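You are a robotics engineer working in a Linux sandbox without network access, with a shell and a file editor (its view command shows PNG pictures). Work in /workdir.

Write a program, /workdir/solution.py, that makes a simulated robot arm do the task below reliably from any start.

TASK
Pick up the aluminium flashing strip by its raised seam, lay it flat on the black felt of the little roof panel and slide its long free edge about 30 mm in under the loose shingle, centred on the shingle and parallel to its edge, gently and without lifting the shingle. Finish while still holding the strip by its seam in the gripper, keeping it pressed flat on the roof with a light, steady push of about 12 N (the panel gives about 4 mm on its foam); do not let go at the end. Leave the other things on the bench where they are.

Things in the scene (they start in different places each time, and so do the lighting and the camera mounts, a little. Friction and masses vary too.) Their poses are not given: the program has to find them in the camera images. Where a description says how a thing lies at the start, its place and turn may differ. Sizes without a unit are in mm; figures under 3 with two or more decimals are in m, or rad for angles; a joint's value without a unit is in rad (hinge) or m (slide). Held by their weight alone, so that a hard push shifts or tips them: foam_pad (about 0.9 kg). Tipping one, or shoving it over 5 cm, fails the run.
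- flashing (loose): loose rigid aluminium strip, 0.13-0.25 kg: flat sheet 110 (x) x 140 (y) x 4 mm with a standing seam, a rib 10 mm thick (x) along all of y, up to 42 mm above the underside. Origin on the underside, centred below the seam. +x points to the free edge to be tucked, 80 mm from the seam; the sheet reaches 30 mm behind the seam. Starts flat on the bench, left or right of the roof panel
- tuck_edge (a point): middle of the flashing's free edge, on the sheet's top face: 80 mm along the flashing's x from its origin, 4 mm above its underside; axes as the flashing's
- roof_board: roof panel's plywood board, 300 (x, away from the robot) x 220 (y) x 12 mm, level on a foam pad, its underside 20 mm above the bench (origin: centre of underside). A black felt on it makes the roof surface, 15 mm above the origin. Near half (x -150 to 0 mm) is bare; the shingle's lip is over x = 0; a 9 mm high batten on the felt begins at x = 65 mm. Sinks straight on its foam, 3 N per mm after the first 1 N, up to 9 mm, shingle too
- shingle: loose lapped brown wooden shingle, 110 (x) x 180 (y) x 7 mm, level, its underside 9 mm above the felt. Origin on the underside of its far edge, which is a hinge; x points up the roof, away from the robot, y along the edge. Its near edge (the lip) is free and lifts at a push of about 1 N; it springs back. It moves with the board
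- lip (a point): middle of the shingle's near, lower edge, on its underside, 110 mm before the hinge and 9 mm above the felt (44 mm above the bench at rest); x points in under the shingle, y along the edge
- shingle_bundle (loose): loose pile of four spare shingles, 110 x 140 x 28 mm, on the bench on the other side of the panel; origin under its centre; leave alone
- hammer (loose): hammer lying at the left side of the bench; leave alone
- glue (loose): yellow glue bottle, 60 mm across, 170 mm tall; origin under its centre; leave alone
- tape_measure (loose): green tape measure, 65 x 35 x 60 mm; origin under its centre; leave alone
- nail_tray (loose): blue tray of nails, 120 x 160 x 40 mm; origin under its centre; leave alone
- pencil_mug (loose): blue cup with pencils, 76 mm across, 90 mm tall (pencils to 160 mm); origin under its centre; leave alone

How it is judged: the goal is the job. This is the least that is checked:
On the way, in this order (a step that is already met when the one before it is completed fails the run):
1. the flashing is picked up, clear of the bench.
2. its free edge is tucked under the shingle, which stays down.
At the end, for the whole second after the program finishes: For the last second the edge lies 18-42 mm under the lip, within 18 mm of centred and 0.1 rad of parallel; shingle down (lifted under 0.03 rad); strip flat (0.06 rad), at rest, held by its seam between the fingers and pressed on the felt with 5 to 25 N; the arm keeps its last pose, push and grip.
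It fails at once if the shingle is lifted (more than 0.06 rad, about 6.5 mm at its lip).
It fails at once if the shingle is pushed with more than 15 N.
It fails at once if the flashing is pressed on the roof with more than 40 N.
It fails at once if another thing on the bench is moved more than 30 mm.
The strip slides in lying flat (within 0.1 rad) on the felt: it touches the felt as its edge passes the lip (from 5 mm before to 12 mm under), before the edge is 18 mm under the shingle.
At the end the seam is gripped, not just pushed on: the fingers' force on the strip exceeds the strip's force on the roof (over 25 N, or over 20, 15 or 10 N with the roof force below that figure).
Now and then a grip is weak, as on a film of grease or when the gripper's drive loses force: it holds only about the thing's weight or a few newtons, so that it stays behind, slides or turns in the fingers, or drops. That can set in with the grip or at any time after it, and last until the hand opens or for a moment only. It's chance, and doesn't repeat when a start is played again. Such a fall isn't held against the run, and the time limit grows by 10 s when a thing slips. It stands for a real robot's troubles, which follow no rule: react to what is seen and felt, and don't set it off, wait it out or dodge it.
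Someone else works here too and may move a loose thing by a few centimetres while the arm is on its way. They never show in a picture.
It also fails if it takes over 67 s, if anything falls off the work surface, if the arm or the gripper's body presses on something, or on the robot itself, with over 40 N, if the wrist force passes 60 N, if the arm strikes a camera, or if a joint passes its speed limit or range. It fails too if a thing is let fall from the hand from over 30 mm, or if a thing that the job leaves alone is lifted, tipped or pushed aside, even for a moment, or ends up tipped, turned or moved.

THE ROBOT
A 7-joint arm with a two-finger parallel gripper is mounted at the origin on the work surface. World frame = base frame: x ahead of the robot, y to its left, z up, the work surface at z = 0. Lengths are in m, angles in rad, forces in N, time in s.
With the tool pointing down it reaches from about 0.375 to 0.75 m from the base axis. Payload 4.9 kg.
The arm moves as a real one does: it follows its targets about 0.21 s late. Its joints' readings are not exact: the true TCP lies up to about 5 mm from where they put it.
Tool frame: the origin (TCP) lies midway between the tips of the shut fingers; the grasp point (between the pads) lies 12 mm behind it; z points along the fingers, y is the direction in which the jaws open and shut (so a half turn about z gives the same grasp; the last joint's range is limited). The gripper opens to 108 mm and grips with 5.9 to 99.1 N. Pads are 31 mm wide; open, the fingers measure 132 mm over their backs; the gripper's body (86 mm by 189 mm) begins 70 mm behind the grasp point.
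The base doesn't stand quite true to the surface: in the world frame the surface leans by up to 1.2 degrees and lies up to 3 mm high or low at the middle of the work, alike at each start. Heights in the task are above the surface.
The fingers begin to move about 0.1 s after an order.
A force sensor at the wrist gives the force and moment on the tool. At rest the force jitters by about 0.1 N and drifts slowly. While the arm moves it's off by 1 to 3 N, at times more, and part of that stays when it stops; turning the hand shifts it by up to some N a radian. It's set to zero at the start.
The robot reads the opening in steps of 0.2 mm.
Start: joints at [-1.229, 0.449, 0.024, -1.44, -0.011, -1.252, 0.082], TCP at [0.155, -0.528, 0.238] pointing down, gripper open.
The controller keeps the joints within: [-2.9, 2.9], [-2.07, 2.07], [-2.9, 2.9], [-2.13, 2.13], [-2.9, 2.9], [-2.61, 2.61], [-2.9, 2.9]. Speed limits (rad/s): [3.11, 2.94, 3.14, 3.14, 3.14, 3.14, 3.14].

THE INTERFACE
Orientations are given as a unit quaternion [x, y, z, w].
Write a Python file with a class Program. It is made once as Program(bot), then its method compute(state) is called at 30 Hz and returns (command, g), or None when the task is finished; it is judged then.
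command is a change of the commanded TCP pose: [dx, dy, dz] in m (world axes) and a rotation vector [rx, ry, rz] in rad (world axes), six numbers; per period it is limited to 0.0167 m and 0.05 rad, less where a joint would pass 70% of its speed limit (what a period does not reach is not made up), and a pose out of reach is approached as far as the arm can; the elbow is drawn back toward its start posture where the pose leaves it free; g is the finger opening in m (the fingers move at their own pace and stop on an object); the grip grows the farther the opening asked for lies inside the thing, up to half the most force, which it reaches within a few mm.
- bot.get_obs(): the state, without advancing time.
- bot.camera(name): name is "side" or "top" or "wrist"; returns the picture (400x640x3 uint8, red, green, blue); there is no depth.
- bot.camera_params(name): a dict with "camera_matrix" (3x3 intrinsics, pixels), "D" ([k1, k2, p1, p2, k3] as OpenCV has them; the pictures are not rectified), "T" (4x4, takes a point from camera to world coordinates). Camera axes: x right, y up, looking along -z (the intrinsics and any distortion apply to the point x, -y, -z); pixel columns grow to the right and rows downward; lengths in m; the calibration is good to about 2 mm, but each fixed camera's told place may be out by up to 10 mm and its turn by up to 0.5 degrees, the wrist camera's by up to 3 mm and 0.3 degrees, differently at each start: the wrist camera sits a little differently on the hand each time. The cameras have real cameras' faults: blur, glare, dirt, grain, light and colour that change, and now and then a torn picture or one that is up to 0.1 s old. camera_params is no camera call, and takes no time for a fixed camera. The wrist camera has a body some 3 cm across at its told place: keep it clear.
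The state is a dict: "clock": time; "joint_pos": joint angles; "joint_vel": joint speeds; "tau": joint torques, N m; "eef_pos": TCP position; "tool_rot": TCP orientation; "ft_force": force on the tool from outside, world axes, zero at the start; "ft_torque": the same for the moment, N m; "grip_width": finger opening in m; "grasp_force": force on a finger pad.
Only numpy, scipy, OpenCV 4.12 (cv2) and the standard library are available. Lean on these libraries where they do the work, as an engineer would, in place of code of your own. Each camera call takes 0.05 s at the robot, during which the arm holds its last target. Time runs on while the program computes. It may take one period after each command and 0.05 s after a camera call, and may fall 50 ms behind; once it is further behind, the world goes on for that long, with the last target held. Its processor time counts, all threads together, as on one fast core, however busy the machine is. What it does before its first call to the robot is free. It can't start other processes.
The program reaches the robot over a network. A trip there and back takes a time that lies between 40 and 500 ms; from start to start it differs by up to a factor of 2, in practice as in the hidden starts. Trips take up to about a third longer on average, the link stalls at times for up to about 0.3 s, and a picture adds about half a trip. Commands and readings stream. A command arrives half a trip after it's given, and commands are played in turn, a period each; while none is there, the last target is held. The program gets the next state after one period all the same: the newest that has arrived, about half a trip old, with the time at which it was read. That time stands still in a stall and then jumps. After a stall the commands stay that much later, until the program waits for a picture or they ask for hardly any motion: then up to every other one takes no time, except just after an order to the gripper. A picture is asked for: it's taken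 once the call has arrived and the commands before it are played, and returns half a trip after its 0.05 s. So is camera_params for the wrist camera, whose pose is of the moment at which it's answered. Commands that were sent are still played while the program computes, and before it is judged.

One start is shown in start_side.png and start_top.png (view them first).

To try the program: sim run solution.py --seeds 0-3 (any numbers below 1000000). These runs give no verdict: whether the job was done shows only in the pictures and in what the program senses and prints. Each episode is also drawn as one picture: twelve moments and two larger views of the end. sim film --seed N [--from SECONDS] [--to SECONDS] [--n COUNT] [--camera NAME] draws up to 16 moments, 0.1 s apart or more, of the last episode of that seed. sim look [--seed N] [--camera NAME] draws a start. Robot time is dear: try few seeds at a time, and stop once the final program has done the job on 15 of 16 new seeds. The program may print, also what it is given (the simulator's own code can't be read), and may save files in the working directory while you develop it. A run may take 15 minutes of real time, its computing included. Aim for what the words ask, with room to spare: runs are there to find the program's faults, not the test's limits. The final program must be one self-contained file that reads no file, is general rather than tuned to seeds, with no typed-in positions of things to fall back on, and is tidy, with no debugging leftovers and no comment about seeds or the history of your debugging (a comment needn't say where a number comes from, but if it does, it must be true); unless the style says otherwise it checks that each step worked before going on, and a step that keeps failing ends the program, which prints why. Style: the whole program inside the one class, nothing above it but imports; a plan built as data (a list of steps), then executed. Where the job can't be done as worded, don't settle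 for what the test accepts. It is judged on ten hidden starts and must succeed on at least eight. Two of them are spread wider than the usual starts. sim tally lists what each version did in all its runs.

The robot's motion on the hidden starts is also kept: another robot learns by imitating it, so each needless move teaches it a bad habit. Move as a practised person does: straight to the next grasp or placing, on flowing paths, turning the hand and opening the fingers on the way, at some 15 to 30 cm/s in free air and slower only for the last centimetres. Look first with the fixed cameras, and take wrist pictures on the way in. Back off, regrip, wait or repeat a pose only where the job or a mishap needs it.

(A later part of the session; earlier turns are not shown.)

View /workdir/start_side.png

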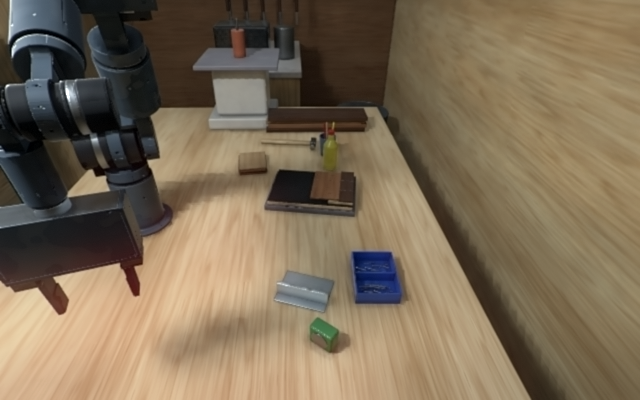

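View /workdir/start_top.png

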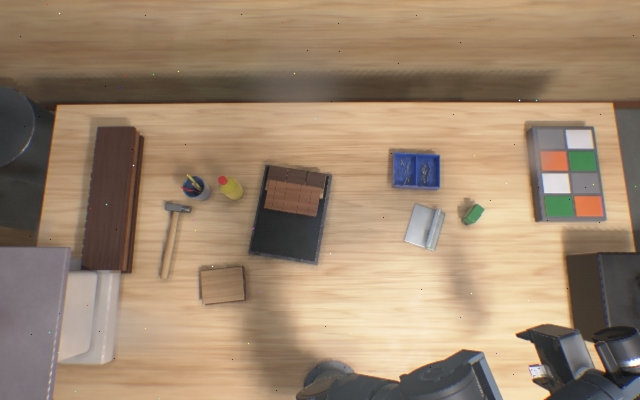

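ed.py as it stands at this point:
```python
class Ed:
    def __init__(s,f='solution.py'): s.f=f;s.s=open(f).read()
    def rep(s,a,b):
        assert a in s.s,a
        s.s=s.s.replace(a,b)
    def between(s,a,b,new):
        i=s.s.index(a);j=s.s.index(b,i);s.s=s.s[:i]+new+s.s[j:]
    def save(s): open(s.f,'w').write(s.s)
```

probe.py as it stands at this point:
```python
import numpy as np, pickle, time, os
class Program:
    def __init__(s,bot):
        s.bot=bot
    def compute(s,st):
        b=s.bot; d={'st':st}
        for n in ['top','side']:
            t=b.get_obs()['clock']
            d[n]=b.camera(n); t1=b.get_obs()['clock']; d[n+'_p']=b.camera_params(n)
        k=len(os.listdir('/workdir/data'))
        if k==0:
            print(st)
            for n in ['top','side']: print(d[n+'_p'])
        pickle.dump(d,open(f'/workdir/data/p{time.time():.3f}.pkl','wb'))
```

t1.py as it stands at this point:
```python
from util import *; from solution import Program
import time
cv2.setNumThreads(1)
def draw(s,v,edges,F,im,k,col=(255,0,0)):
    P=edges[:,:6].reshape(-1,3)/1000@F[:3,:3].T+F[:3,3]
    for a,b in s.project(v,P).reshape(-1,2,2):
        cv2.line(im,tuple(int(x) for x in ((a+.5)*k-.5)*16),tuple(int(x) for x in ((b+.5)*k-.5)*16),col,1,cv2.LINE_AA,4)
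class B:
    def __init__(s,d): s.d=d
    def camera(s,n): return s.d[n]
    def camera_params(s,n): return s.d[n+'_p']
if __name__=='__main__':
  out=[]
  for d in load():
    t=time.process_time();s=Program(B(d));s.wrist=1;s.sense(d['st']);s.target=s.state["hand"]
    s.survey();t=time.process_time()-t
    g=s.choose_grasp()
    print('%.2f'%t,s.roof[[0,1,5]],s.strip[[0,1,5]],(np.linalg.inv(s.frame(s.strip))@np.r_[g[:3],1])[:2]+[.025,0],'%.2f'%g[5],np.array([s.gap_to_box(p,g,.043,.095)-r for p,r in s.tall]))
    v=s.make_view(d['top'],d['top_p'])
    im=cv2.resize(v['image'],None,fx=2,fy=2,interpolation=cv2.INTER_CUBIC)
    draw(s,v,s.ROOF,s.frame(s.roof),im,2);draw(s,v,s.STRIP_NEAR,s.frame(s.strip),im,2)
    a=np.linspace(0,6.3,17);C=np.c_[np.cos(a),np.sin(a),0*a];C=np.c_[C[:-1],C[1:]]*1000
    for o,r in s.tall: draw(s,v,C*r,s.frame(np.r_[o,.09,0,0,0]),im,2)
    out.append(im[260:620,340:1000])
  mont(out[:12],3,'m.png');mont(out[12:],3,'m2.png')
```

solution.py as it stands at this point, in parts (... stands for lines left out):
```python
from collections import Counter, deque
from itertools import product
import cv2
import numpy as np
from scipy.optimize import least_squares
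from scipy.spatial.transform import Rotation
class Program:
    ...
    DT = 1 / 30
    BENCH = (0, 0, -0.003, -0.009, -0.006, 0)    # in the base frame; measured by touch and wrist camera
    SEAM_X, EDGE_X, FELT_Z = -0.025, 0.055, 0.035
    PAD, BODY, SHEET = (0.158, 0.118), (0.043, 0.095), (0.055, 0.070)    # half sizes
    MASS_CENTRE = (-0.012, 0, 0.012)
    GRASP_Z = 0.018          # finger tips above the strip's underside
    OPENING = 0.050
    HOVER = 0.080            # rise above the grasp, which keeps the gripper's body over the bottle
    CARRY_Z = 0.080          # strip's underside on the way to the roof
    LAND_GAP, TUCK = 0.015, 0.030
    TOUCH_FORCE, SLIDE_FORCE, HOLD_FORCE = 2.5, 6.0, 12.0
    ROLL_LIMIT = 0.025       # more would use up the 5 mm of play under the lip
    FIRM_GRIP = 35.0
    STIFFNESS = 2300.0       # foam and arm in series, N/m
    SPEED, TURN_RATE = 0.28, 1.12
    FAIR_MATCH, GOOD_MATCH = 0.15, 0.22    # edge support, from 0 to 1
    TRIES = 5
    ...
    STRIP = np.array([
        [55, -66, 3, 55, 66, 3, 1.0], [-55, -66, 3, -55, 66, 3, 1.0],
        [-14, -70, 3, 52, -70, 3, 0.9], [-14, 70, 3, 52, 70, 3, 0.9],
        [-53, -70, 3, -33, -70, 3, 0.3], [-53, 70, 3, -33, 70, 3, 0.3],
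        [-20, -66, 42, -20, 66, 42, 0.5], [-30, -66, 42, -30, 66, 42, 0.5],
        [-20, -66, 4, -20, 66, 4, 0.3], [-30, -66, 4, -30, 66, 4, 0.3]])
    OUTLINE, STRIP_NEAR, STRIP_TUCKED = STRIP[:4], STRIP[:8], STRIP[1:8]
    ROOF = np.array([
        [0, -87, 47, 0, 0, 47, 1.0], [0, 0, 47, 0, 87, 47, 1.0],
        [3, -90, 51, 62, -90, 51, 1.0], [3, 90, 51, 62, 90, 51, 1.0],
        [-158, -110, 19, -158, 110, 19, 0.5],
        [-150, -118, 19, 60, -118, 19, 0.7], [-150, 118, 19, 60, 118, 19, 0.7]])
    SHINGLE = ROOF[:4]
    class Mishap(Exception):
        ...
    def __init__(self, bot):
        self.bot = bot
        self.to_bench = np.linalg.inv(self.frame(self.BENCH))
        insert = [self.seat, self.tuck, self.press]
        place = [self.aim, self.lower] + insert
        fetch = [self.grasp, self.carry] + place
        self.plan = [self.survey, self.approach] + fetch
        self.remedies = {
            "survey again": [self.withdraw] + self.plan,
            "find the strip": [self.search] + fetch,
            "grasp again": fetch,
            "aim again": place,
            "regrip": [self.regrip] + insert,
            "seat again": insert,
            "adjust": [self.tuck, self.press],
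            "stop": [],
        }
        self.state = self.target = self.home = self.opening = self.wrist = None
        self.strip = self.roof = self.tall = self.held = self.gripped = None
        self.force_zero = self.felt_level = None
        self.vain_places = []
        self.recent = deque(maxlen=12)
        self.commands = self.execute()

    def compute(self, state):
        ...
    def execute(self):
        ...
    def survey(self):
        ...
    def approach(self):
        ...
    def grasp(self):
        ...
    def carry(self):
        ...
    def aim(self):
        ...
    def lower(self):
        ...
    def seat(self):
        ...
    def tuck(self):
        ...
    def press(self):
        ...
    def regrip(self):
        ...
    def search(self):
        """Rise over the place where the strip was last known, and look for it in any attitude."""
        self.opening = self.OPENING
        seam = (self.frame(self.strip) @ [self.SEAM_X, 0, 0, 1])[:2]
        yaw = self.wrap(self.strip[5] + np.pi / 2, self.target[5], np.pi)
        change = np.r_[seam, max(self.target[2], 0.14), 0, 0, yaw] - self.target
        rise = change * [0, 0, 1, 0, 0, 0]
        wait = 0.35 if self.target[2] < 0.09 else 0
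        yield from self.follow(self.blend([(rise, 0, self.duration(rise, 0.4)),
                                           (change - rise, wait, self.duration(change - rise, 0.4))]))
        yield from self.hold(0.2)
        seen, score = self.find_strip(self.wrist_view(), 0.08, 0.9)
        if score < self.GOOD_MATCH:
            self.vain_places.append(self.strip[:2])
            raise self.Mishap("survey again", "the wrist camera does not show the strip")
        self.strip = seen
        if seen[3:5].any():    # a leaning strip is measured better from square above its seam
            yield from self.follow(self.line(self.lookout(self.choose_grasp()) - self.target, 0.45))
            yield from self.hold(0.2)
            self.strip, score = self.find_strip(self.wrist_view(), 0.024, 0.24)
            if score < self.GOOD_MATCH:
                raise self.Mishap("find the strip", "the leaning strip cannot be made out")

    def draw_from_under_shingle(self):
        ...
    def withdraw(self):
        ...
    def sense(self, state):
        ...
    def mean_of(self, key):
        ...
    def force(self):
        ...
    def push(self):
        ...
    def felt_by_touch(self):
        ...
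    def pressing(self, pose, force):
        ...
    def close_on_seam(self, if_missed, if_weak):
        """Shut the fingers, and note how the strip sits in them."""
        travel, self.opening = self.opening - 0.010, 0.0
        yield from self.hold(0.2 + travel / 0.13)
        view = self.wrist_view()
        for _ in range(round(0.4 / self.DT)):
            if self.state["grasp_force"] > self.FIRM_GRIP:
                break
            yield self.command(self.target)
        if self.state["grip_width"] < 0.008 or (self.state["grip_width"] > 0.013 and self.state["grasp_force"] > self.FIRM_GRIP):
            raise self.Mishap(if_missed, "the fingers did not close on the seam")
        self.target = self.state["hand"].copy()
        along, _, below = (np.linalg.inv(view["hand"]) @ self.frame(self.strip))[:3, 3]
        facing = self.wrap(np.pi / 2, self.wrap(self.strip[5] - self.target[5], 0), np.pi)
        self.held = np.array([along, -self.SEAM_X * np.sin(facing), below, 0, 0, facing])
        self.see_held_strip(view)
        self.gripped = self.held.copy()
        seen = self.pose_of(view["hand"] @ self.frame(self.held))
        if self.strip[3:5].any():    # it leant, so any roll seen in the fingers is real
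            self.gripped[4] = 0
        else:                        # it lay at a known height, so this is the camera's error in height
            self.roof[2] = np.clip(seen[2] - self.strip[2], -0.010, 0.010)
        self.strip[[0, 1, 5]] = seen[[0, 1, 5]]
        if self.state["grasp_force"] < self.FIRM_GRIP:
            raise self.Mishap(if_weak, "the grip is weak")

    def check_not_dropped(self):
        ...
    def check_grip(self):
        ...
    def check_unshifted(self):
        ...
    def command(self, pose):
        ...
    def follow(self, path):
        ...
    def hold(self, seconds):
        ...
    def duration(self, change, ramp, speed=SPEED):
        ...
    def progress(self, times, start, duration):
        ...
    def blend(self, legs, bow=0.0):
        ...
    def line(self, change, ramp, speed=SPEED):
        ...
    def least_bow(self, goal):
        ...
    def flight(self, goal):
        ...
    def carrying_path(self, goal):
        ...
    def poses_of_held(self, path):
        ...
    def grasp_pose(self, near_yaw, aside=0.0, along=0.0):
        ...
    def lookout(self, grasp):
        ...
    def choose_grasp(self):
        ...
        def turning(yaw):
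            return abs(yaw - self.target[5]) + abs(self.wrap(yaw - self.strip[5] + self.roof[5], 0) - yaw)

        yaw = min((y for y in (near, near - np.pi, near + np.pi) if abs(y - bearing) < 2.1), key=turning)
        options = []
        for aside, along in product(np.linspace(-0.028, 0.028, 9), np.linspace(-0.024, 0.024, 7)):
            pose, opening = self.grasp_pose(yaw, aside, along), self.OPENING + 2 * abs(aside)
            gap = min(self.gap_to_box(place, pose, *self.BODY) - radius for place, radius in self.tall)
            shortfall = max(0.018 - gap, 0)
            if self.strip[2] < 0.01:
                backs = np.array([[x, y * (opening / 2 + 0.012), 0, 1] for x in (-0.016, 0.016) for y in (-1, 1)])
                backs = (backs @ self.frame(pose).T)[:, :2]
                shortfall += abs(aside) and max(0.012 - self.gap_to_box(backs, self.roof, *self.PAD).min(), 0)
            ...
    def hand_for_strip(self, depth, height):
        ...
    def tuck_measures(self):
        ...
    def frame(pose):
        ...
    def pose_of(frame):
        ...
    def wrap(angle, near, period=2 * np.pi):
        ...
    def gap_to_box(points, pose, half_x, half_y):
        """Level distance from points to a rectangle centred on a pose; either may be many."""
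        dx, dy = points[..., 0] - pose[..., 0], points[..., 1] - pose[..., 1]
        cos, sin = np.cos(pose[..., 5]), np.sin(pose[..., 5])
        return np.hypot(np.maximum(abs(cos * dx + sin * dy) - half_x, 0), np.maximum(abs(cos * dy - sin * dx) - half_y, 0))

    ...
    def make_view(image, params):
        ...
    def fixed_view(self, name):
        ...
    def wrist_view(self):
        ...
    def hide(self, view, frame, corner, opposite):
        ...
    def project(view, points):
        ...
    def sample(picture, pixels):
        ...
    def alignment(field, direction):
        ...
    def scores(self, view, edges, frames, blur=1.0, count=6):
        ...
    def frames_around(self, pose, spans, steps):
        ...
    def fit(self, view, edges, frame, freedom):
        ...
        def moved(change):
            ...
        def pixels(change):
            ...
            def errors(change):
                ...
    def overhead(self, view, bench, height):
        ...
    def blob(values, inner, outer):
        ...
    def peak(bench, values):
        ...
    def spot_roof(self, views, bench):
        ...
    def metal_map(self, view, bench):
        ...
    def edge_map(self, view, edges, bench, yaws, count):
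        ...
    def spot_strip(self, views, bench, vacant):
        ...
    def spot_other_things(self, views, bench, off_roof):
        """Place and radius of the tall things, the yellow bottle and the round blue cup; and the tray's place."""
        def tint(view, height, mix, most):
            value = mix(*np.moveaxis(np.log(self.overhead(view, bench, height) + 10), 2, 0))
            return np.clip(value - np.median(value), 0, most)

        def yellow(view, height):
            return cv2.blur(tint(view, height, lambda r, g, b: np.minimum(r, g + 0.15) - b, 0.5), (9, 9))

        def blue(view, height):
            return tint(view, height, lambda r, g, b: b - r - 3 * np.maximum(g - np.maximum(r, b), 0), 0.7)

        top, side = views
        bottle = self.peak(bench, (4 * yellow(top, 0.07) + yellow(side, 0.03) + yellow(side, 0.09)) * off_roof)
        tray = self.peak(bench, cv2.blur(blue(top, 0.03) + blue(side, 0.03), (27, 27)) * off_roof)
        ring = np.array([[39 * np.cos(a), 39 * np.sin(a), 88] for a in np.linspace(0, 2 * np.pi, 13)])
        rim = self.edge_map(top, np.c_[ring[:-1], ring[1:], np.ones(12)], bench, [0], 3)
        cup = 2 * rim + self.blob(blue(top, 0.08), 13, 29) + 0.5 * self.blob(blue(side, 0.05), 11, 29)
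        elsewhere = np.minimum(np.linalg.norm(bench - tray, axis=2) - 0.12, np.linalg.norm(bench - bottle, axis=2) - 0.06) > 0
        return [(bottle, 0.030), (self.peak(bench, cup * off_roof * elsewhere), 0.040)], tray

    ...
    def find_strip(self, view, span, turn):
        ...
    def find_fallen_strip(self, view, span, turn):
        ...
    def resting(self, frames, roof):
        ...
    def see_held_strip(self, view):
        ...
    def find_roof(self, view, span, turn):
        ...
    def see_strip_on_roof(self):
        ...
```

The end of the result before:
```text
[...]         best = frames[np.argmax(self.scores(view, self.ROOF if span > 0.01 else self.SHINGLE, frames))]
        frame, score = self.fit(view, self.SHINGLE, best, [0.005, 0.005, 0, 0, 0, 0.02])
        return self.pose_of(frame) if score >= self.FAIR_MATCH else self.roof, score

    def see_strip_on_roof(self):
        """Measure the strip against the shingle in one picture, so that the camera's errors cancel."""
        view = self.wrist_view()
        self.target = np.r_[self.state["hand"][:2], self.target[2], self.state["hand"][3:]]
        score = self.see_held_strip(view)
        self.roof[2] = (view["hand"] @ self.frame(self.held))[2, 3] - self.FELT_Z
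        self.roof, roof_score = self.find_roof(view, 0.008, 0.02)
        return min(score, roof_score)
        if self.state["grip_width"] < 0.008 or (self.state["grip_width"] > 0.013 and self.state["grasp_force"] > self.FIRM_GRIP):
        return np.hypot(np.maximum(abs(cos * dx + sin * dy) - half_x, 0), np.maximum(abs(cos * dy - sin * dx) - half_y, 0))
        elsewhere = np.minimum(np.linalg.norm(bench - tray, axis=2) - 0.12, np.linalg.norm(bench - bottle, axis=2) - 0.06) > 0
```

```bash
cd /workdir; python3 - <<'E'
from ed import Ed
e=Ed()
e.rep('''        if self.state["grip_width"] < 0.008 or (self.state["grip_width"] > 0.013 and self.state["grasp_force"] > self.FIRM_GRIP):''','''        width, firm = self.state["grip_width"], self.state["grasp_force"] > self.FIRM_GRIP
        if width < 0.008 or (firm and width > 0.013):''')
e.rep('''        if self.state["grasp_force"] < self.FIRM_GRIP:
            raise self.Mishap(if_weak''','''        if not firm:
            raise self.Mishap(if_weak''')
e.rep('''        return np.hypot(np.maximum(abs(cos * dx + sin * dy) - half_x, 0), np.maximum(abs(cos * dy - sin * dx) - half_y, 0))''','''        beyond_x, beyond_y = abs(cos * dx + sin * dy) - half_x, abs(cos * dy - sin * dx) - half_y
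        return np.hypot(np.maximum(beyond_x, 0), np.maximum(beyond_y, 0))''')
e.rep('''np.minimum(np.linalg.norm(bench - tray, axis=2) - 0.12, np.linalg.norm(bench - bottle, axis=2) - 0.06) > 0''','''(np.linalg.norm(bench - tray, axis=2) > 0.12) & (np.linalg.norm(bench - bottle, axis=2) > 0.06)''')
e.rep("            if self.strip[2] < 0.01:\n","            if opening > self.OPENING + 0.001:    # the wider fingers must miss the roof\n")
e.rep("shortfall += abs(aside) and max","shortfall += max")
e.rep("look for it in any attitude","look for it")
e.rep('''        self.state = self.target = self.home = self.opening = self.wrist = None
        self.strip = self.roof = self.tall = self.held = self.gripped = None
        self.force_zero = self.felt_level = None
        self.vain_places = []
''','''        self.state = self.wrist = None                     # newest reading; the wrist camera's parameters
        self.target = self.opening = self.home = None      # commanded hand pose and opening; the start pose
        self.strip = self.roof = self.tall = None          # the things as last seen
        self.held = self.gripped = None                    # the strip in the hand: now, and when it was gripped
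        self.force_zero = self.felt_level = None
        self.vain_places = []                              # where the strip was looked for and not found
''')
e.save()
E
sed -n 300,500p solution.py; mkdir -p data1; mv data/* data1/; sim run probe.py --seeds 100-123 | grep -c ran; OMP_NUM_THREADS=1 python3 t1.py && python3 -c "
import cv2,numpy as np
cv2.imwrite('m.png',cv2.resize(np.vstack([cv2.imread('m.png'),cv2.imread('m2.png')]),None,fx=.7,fy=.7,interpolation=cv2.INTER_AREA))"
```

View /workdir/m.png

```text
            pose[5] = self.wrap(pose[5], self.target[5])
        self.state = dict(state, hand=pose)
        if not self.recent or state["clock"] > self.recent[-1]["clock"]:
            self.recent.append(self.state)

    def mean_of(self, key):
        """Mean of the readings of the last tenth of a second."""
        return np.mean([s[key] for s in self.recent if s["clock"] > self.state["clock"] - 0.09], axis=0)

    def force(self):
        return self.mean_of("ft_force")

    def push(self):
        return (self.force() - self.force_zero)[2]

    def felt_by_touch(self):
        """TCP height at which the push would vanish; it stays the same unless the seam slips."""
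        return self.mean_of("hand")[2] + self.push() / self.STIFFNESS

    def pressing(self, pose, force):
        """The pose with its height set for this push. Height and force are read at the same
        moment, so the link's delay does not enter the estimate."""
        error = self.felt_by_touch() - force / self.STIFFNESS - self.target[2]
        pose = pose.copy()
        pose[2] = self.target[2] + np.clip(0.3 * error, -0.012 * self.DT, 0.04 * self.DT)
        return pose

    def close_on_seam(self, if_missed, if_weak):
        """Shut the fingers, and note how the strip sits in them."""
        travel, self.opening = self.opening - 0.010, 0.0
        yield from self.hold(0.2 + travel / 0.13)
        view = self.wrist_view()
        for _ in range(round(0.4 / self.DT)):
            if self.state["grasp_force"] > self.FIRM_GRIP:
                break
            yield self.command(self.target)
        width, firm = self.state["grip_width"], self.state["grasp_force"] > self.FIRM_GRIP
        if width < 0.008 or (firm and width > 0.013):
            raise self.Mishap(if_missed, "the fingers did not close on the seam")
        self.target = self.state["hand"].copy()
        along, _, below = (np.linalg.inv(view["hand"]) @ self.frame(self.strip))[:3, 3]
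        facing = self.wrap(np.pi / 2, self.wrap(self.strip[5] - self.target[5], 0), np.pi)
        self.held = np.array([along, -self.SEAM_X * np.sin(facing), below, 0, 0, facing])
        self.see_held_strip(view)
        self.gripped = self.held.copy()
        seen = self.pose_of(view["hand"] @ self.frame(self.held))
        if self.strip[3:5].any():    # it leant, so any roll seen in the fingers is real
            self.gripped[4] = 0
        else:                        # it lay at a known height, so this is the camera's error in height
            self.roof[2] = np.clip(seen[2] - self.strip[2], -0.010, 0.010)
        self.strip[[0, 1, 5]] = seen[[0, 1, 5]]
        if not firm:
            raise self.Mishap(if_weak, "the grip is weak")

    def check_not_dropped(self):
        if self.state["grip_width"] < 0.006:
            last = next((s for s in reversed(self.recent) if s["grip_width"] > 0.009), self.recent[0])
            strip = self.pose_of(self.frame(last["hand"]) @ self.frame(self.held))
            self.strip = strip * [1, 1, 0, 0, 0, 1]
            raise self.Mishap("find the strip", "the strip has left the fingers")

    def check_grip(self):
        if self.mean_of("grasp_force") < self.FIRM_GRIP:
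            raise self.Mishap("regrip", "the grip has gone weak")
        if self.felt_level is not None and self.felt_by_touch() < self.felt_level - 0.003:
            raise self.Mishap("regrip", "the fingers slide down the seam")

    def check_unshifted(self):
        slip = self.held - self.gripped
        if abs(slip[2]) > 0.006 or abs(slip[4]) > self.ROLL_LIMIT:
            raise self.Mishap("regrip", "the strip has shifted in the fingers")

    # ---------------------------------------------------------------- motion

    def command(self, pose):
        turn = Rotation.from_matrix(self.frame(pose)[:3, :3] @ self.frame(self.target)[:3, :3].T)
        change = np.array([pose[:3] - self.target[:3], turn.as_rotvec()])
        self.target = pose.copy()
        return (change @ self.to_bench[:3, :3]).ravel()

    def follow(self, path):
        for pose in path:
            yield self.command(pose)

    def hold(self, seconds):
        return self.follow([self.target] * round(seconds / self.DT))

    def duration(self, change, ramp, speed=SPEED):
        cruise = max(np.linalg.norm(change[:3]) / speed, np.linalg.norm(change[3:] * [2.5, 2.5, 1]) / self.TURN_RATE)
        return cruise + ramp

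    def progress(self, times, start, duration):
        """Share of a leg that is done at these times: soft start, steady middle, soft end."""
        u = np.linspace(0, duration, 100)
        ramp = np.minimum(np.minimum(u, duration - u) / min(0.45, duration / 2), 1)
        done = np.cumsum(np.sin(ramp * np.pi / 2) ** 2)
        return np.interp(times - start, u, done / done[-1])

    def blend(self, legs, bow=0.0):
        """Poses along overlapping legs (change, start, duration) from the present target.
        The first leg's path bows away from the base by the given distance."""
        times = np.arange(1, np.ceil(max(start + span for _, start, span in legs) / self.DT) + 1) * self.DT
        shares = np.array([self.progress(times, start, span) for _, start, span in legs])
        path = self.target + shares.T @ np.array([change for change, _, _ in legs])
        middle = self.target[:2] + legs[0][0][:2] / 2
        path[:, :2] += np.outer(4 * shares[0] * (1 - shares[0]), bow * middle / np.linalg.norm(middle))
        return path

    def line(self, change, ramp, speed=SPEED):
        return self.blend([(change, 0, self.duration(change, ramp, speed))])

    def least_bow(self, goal):
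        """Bow that keeps the way to the goal out of the cramped zone near the base."""
        radii = np.linalg.norm(np.linspace(self.target[:2], goal[:2], 21), axis=1)
        return 1.3 * max(min(0.43, radii[0], radii[-1]) - radii.min(), 0)

    def flight(self, goal):
        """Path of the empty hand; it ends coming straight down, or starts going straight up."""
        change = goal - self.target
        height = change * [0, 0, 1, 0, 0, 0]
        across = self.duration(change - height, 0.45)
        vertical = self.duration(height, 0.45, 0.12)
        if height[2] < 0:
            legs = [(change - height, 0, across), (height, max(across + 0.25 - vertical, 0), vertical)]
        else:
            legs = [(change - height, 0.3, across), (height, 0, vertical)]
        return self.blend(legs, self.least_bow(goal))

    def carrying_path(self, goal):
        """The most direct carry on which the strip and the gripper stay clear of the tall things."""
        change = goal - self.target
        top = max(self.CARRY_Z - self.held[2], self.target[2] + 0.04)
        rise = np.array([0, 0, top - self.target[2], 0, 0, 0])
        shift, turn = change * [1, 1, 0, 0, 0, 0], change * [0, 0, 0, 1, 1, 1]
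        options = []
        for bow, delay in product((0, -0.03, -0.06), (0, 0.3, 0.6, 0.9)):
            turning = self.duration(turn, 0.45)
            moving = max(self.duration(shift, 0.45), min(turning, self.duration(shift, 0.45, 0.15)))
            end = 0.4 + max(moving, delay + turning)
            path = self.blend([(shift, 0.4, moving), (turn, 0.4 + delay, end - 0.4 - delay), (rise, 0, 0.75),
                               (change - shift - turn - rise, end - 0.45, 0.6)], self.least_bow(goal) + bow)
            strips = self.poses_of_held(path)
            gaps = np.min([np.minimum(self.gap_to_box(place, path, *self.BODY),
                                      self.gap_to_box(place, strips, *self.SHEET)) - radius
                           for place, radius in self.tall], axis=0)
            shortfall = max(min(gaps[0] - 0.002, 0.025) - gaps.min(), 0)
            options.append((100 * shortfall + 0.2 * delay - 3 * bow, path))
            if shortfall == 0 and len(options) == 1:
                break
        return min(options, key=lambda option: option[0])[1]

    def poses_of_held(self, path):
        strips = path + [0, 0, 0, 0, 0, self.held[5]]
        strips[:, :3] = (self.frame(path) @ np.r_[self.held[:3], 1])[:, :3]
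        return strips

    def grasp_pose(self, near_yaw, aside=0.0, along=0.0):
        place = self.frame(self.strip) @ [self.SEAM_X + aside, along, self.GRASP_Z, 1]
        return np.r_[place[:3], self.strip[3:5], self.wrap(self.strip[5] + np.pi / 2, near_yaw, np.pi)]

    def lookout(self, grasp):
        """The pose on the way in to a grasp from which the wrist camera sees the whole strip."""
        return np.r_[(self.frame(grasp) @ [-0.012, 0, self.HOVER, 1])[:3], grasp[3:]]

    def choose_grasp(self):
        """Hand pose for the grasp, and the opening for it. Beside a tall thing the hand stands
        off centre, and the closing fingers draw the seam away from it."""
        bearing = np.arctan2(self.strip[1], self.strip[0])
        near = self.wrap(self.strip[5] + np.pi / 2, bearing, np.pi)

        def turning(yaw):
            return abs(yaw - self.target[5]) + abs(self.wrap(yaw - self.strip[5] + self.roof[5], 0) - yaw)

        yaw = min((y for y in (near, near - np.pi, near + np.pi) if abs(y - bearing) < 2.1), key=turning)
        options = []
        for aside, along in product(np.linspace(-0.028, 0.028, 9), np.linspace(-0.024, 0.024, 7)):
            pose, opening = self.grasp_pose(yaw, aside, along), self.OPENING + 2 * abs(aside)
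            gap = min(self.gap_to_box(place, pose, *self.BODY) - radius for place, radius in self.tall)
            shortfall = max(0.018 - gap, 0)
            if opening > self.OPENING + 0.001:    # the wider fingers must miss the roof
                backs = np.array([[x, y * (opening / 2 + 0.012), 0, 1] for x in (-0.016, 0.016) for y in (-1, 1)])
                backs = (backs @ self.frame(pose).T)[:, :2]
                shortfall += max(0.012 - self.gap_to_box(backs, self.roof, *self.PAD).min(), 0)
            options.append((10 * shortfall + abs(aside) + abs(along), pose, opening))
        _, pose, self.opening = min(options, key=lambda option: option[0])
        return pose

    def hand_for_strip(self, depth, height):
        """Hand pose that holds the strip level and centred, its edge this far under the lip and above the felt."""
        held = self.held.copy()
        if abs(held[4] - self.gripped[4]) < self.ROLL_LIMIT:
            held[3:5] = 0
        strip = self.frame(self.roof) @ self.frame([depth - self.EDGE_X, 0, self.FELT_Z + height, 0, 0, 0])
        return self.pose_of(strip @ np.linalg.inv(self.frame(held)))

    def tuck_measures(self):
        """Depth under the lip, distance off centre and skew of the free edge."""
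        strip = np.linalg.inv(self.frame(self.roof)) @ self.frame(self.state["hand"]) @ self.frame(self.held)
        edge = strip @ [self.EDGE_X, 0, 0, 1]
        return edge[0], edge[1], self.pose_of(strip)[5]

24
0.35 [ 0.5761 -0.0048 -0.1827] [0.529  0.2403 3.0557] [-0.  0.] -1.66 [0.0208 0.0686]
0.32 [ 0.5597 -0.1106  0.0338] [ 0.5129 -0.4207 -0.2777] [-0.  0.] -1.85 [0.6446 0.7782]
0.33 [ 0.4994 -0.0905  0.1493] [0.5552 0.2541 2.1885] [-0.  0.] 0.62 [0.0537 0.8268]
0.32 [ 0.5253 -0.0208 -0.0825] [ 0.4512 -0.2884  1.1974] [ 0. -0.] -0.37 [0.5087 0.6347]
0.31 [ 0.5967 -0.0142 -0.1531] [0.4391 0.2719 2.369 ] [ 0. -0.] 0.80 [0.1683 0.1945]
0.31 [ 0.5442  0.0446 -0.01  ] [ 0.462   0.3773 -1.474 ] [0. 0.] 0.10 [0.1239 0.0879]
0.31 [0.5367 0.074  0.0003] [ 0.4342 -0.3587  0.223 ] [0. 0.] -1.35 [0.614  0.7031]
0.31 [ 0.5948 -0.028   0.0913] [ 0.438  -0.3731 -2.0561] [-0.  0.] -0.49 [0.5602 0.6937]
0.31 [ 0.5158  0.0146 -0.0652] [ 0.3865 -0.3623  0.8872] [ 0. -0.] -0.68 [0.6034 0.6873]
0.31 [ 0.5254  0.0017 -0.0051] [0.5373 0.2733 1.3665] [0. 0.] -0.20 [0.0977 0.0969]
0.32 [ 0.4846 -0.0855 -0.0727] [0.4441 0.1684 1.8011] [0. 0.] 0.23 [0.1968 0.2117]
0.31 [0.5037 0.0345 0.0495] [0.4782 0.2877 2.1535] [-0. -0.] 0.58 [0.1323 0.1403]
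0.32 [0.5586 0.0452 0.0413] [ 0.573  -0.189  -0.9985] [-0.  0.] 0.57 [0.3213 0.4175]
0.32 [0.5905 0.1144 0.1353] [ 0.4324 -0.2708 -2.0207] [-0. -0.] -0.45 [0.463 0.553]
0.32 [ 0.5068 -0.0382  0.0885] [0.3705 0.1851 1.9061] [-0. -0.] 0.34 [0.2593 0.2402]
0.32 [ 0.571   0.0163 -0.1893] [0.5418 0.2856 2.4638] [-0.  0.] 0.89 [0.0859 0.1099]
0.31 [ 0.5595 -0.0749  0.1761] [ 0.4551 -0.3487 -1.6349] [0. 0.] -0.06 [0.4933 0.5874]
0.32 [ 0.5143  0.0951 -0.0693] [ 0.5626 -0.35    1.4841] [-0.  0.] -0.09 [0.5443 0.6336]
0.31 [ 0.5205  0.1306 -0.11  ] [ 0.5403 -0.2596  0.1829] [-0.  0.] -1.39 [0.4832 0.5606]
0.31 [ 0.5232  0.0342 -0.1512] [ 0.5281  0.3124 -1.3326] [-0.  0.] 0.24 [0.1457 0.1106]
0.31 [ 0.6054 -0.0975  0.0528] [ 0.4317  0.2219 -2.1416] [ 0. -0.] -0.57 [0.1373 0.1069]
0.32 [0.5944 0.0557 0.0353] [ 0.3973 -0.3278  1.8414] [0. 0.] 0.27 [0.5347 0.6357]
0.32 [ 0.5423 -0.0454 -0.1124] [0.5277 0.2666 2.945 ] [0.007 0.   ] 1.37 [0.0233 0.0658]
0.32 [ 0.4983 -0.0589 -0.1156] [ 0.4168 -0.2711 -1.8671] [-0.  0.] -0.30 [0.4486 0.5801]
```

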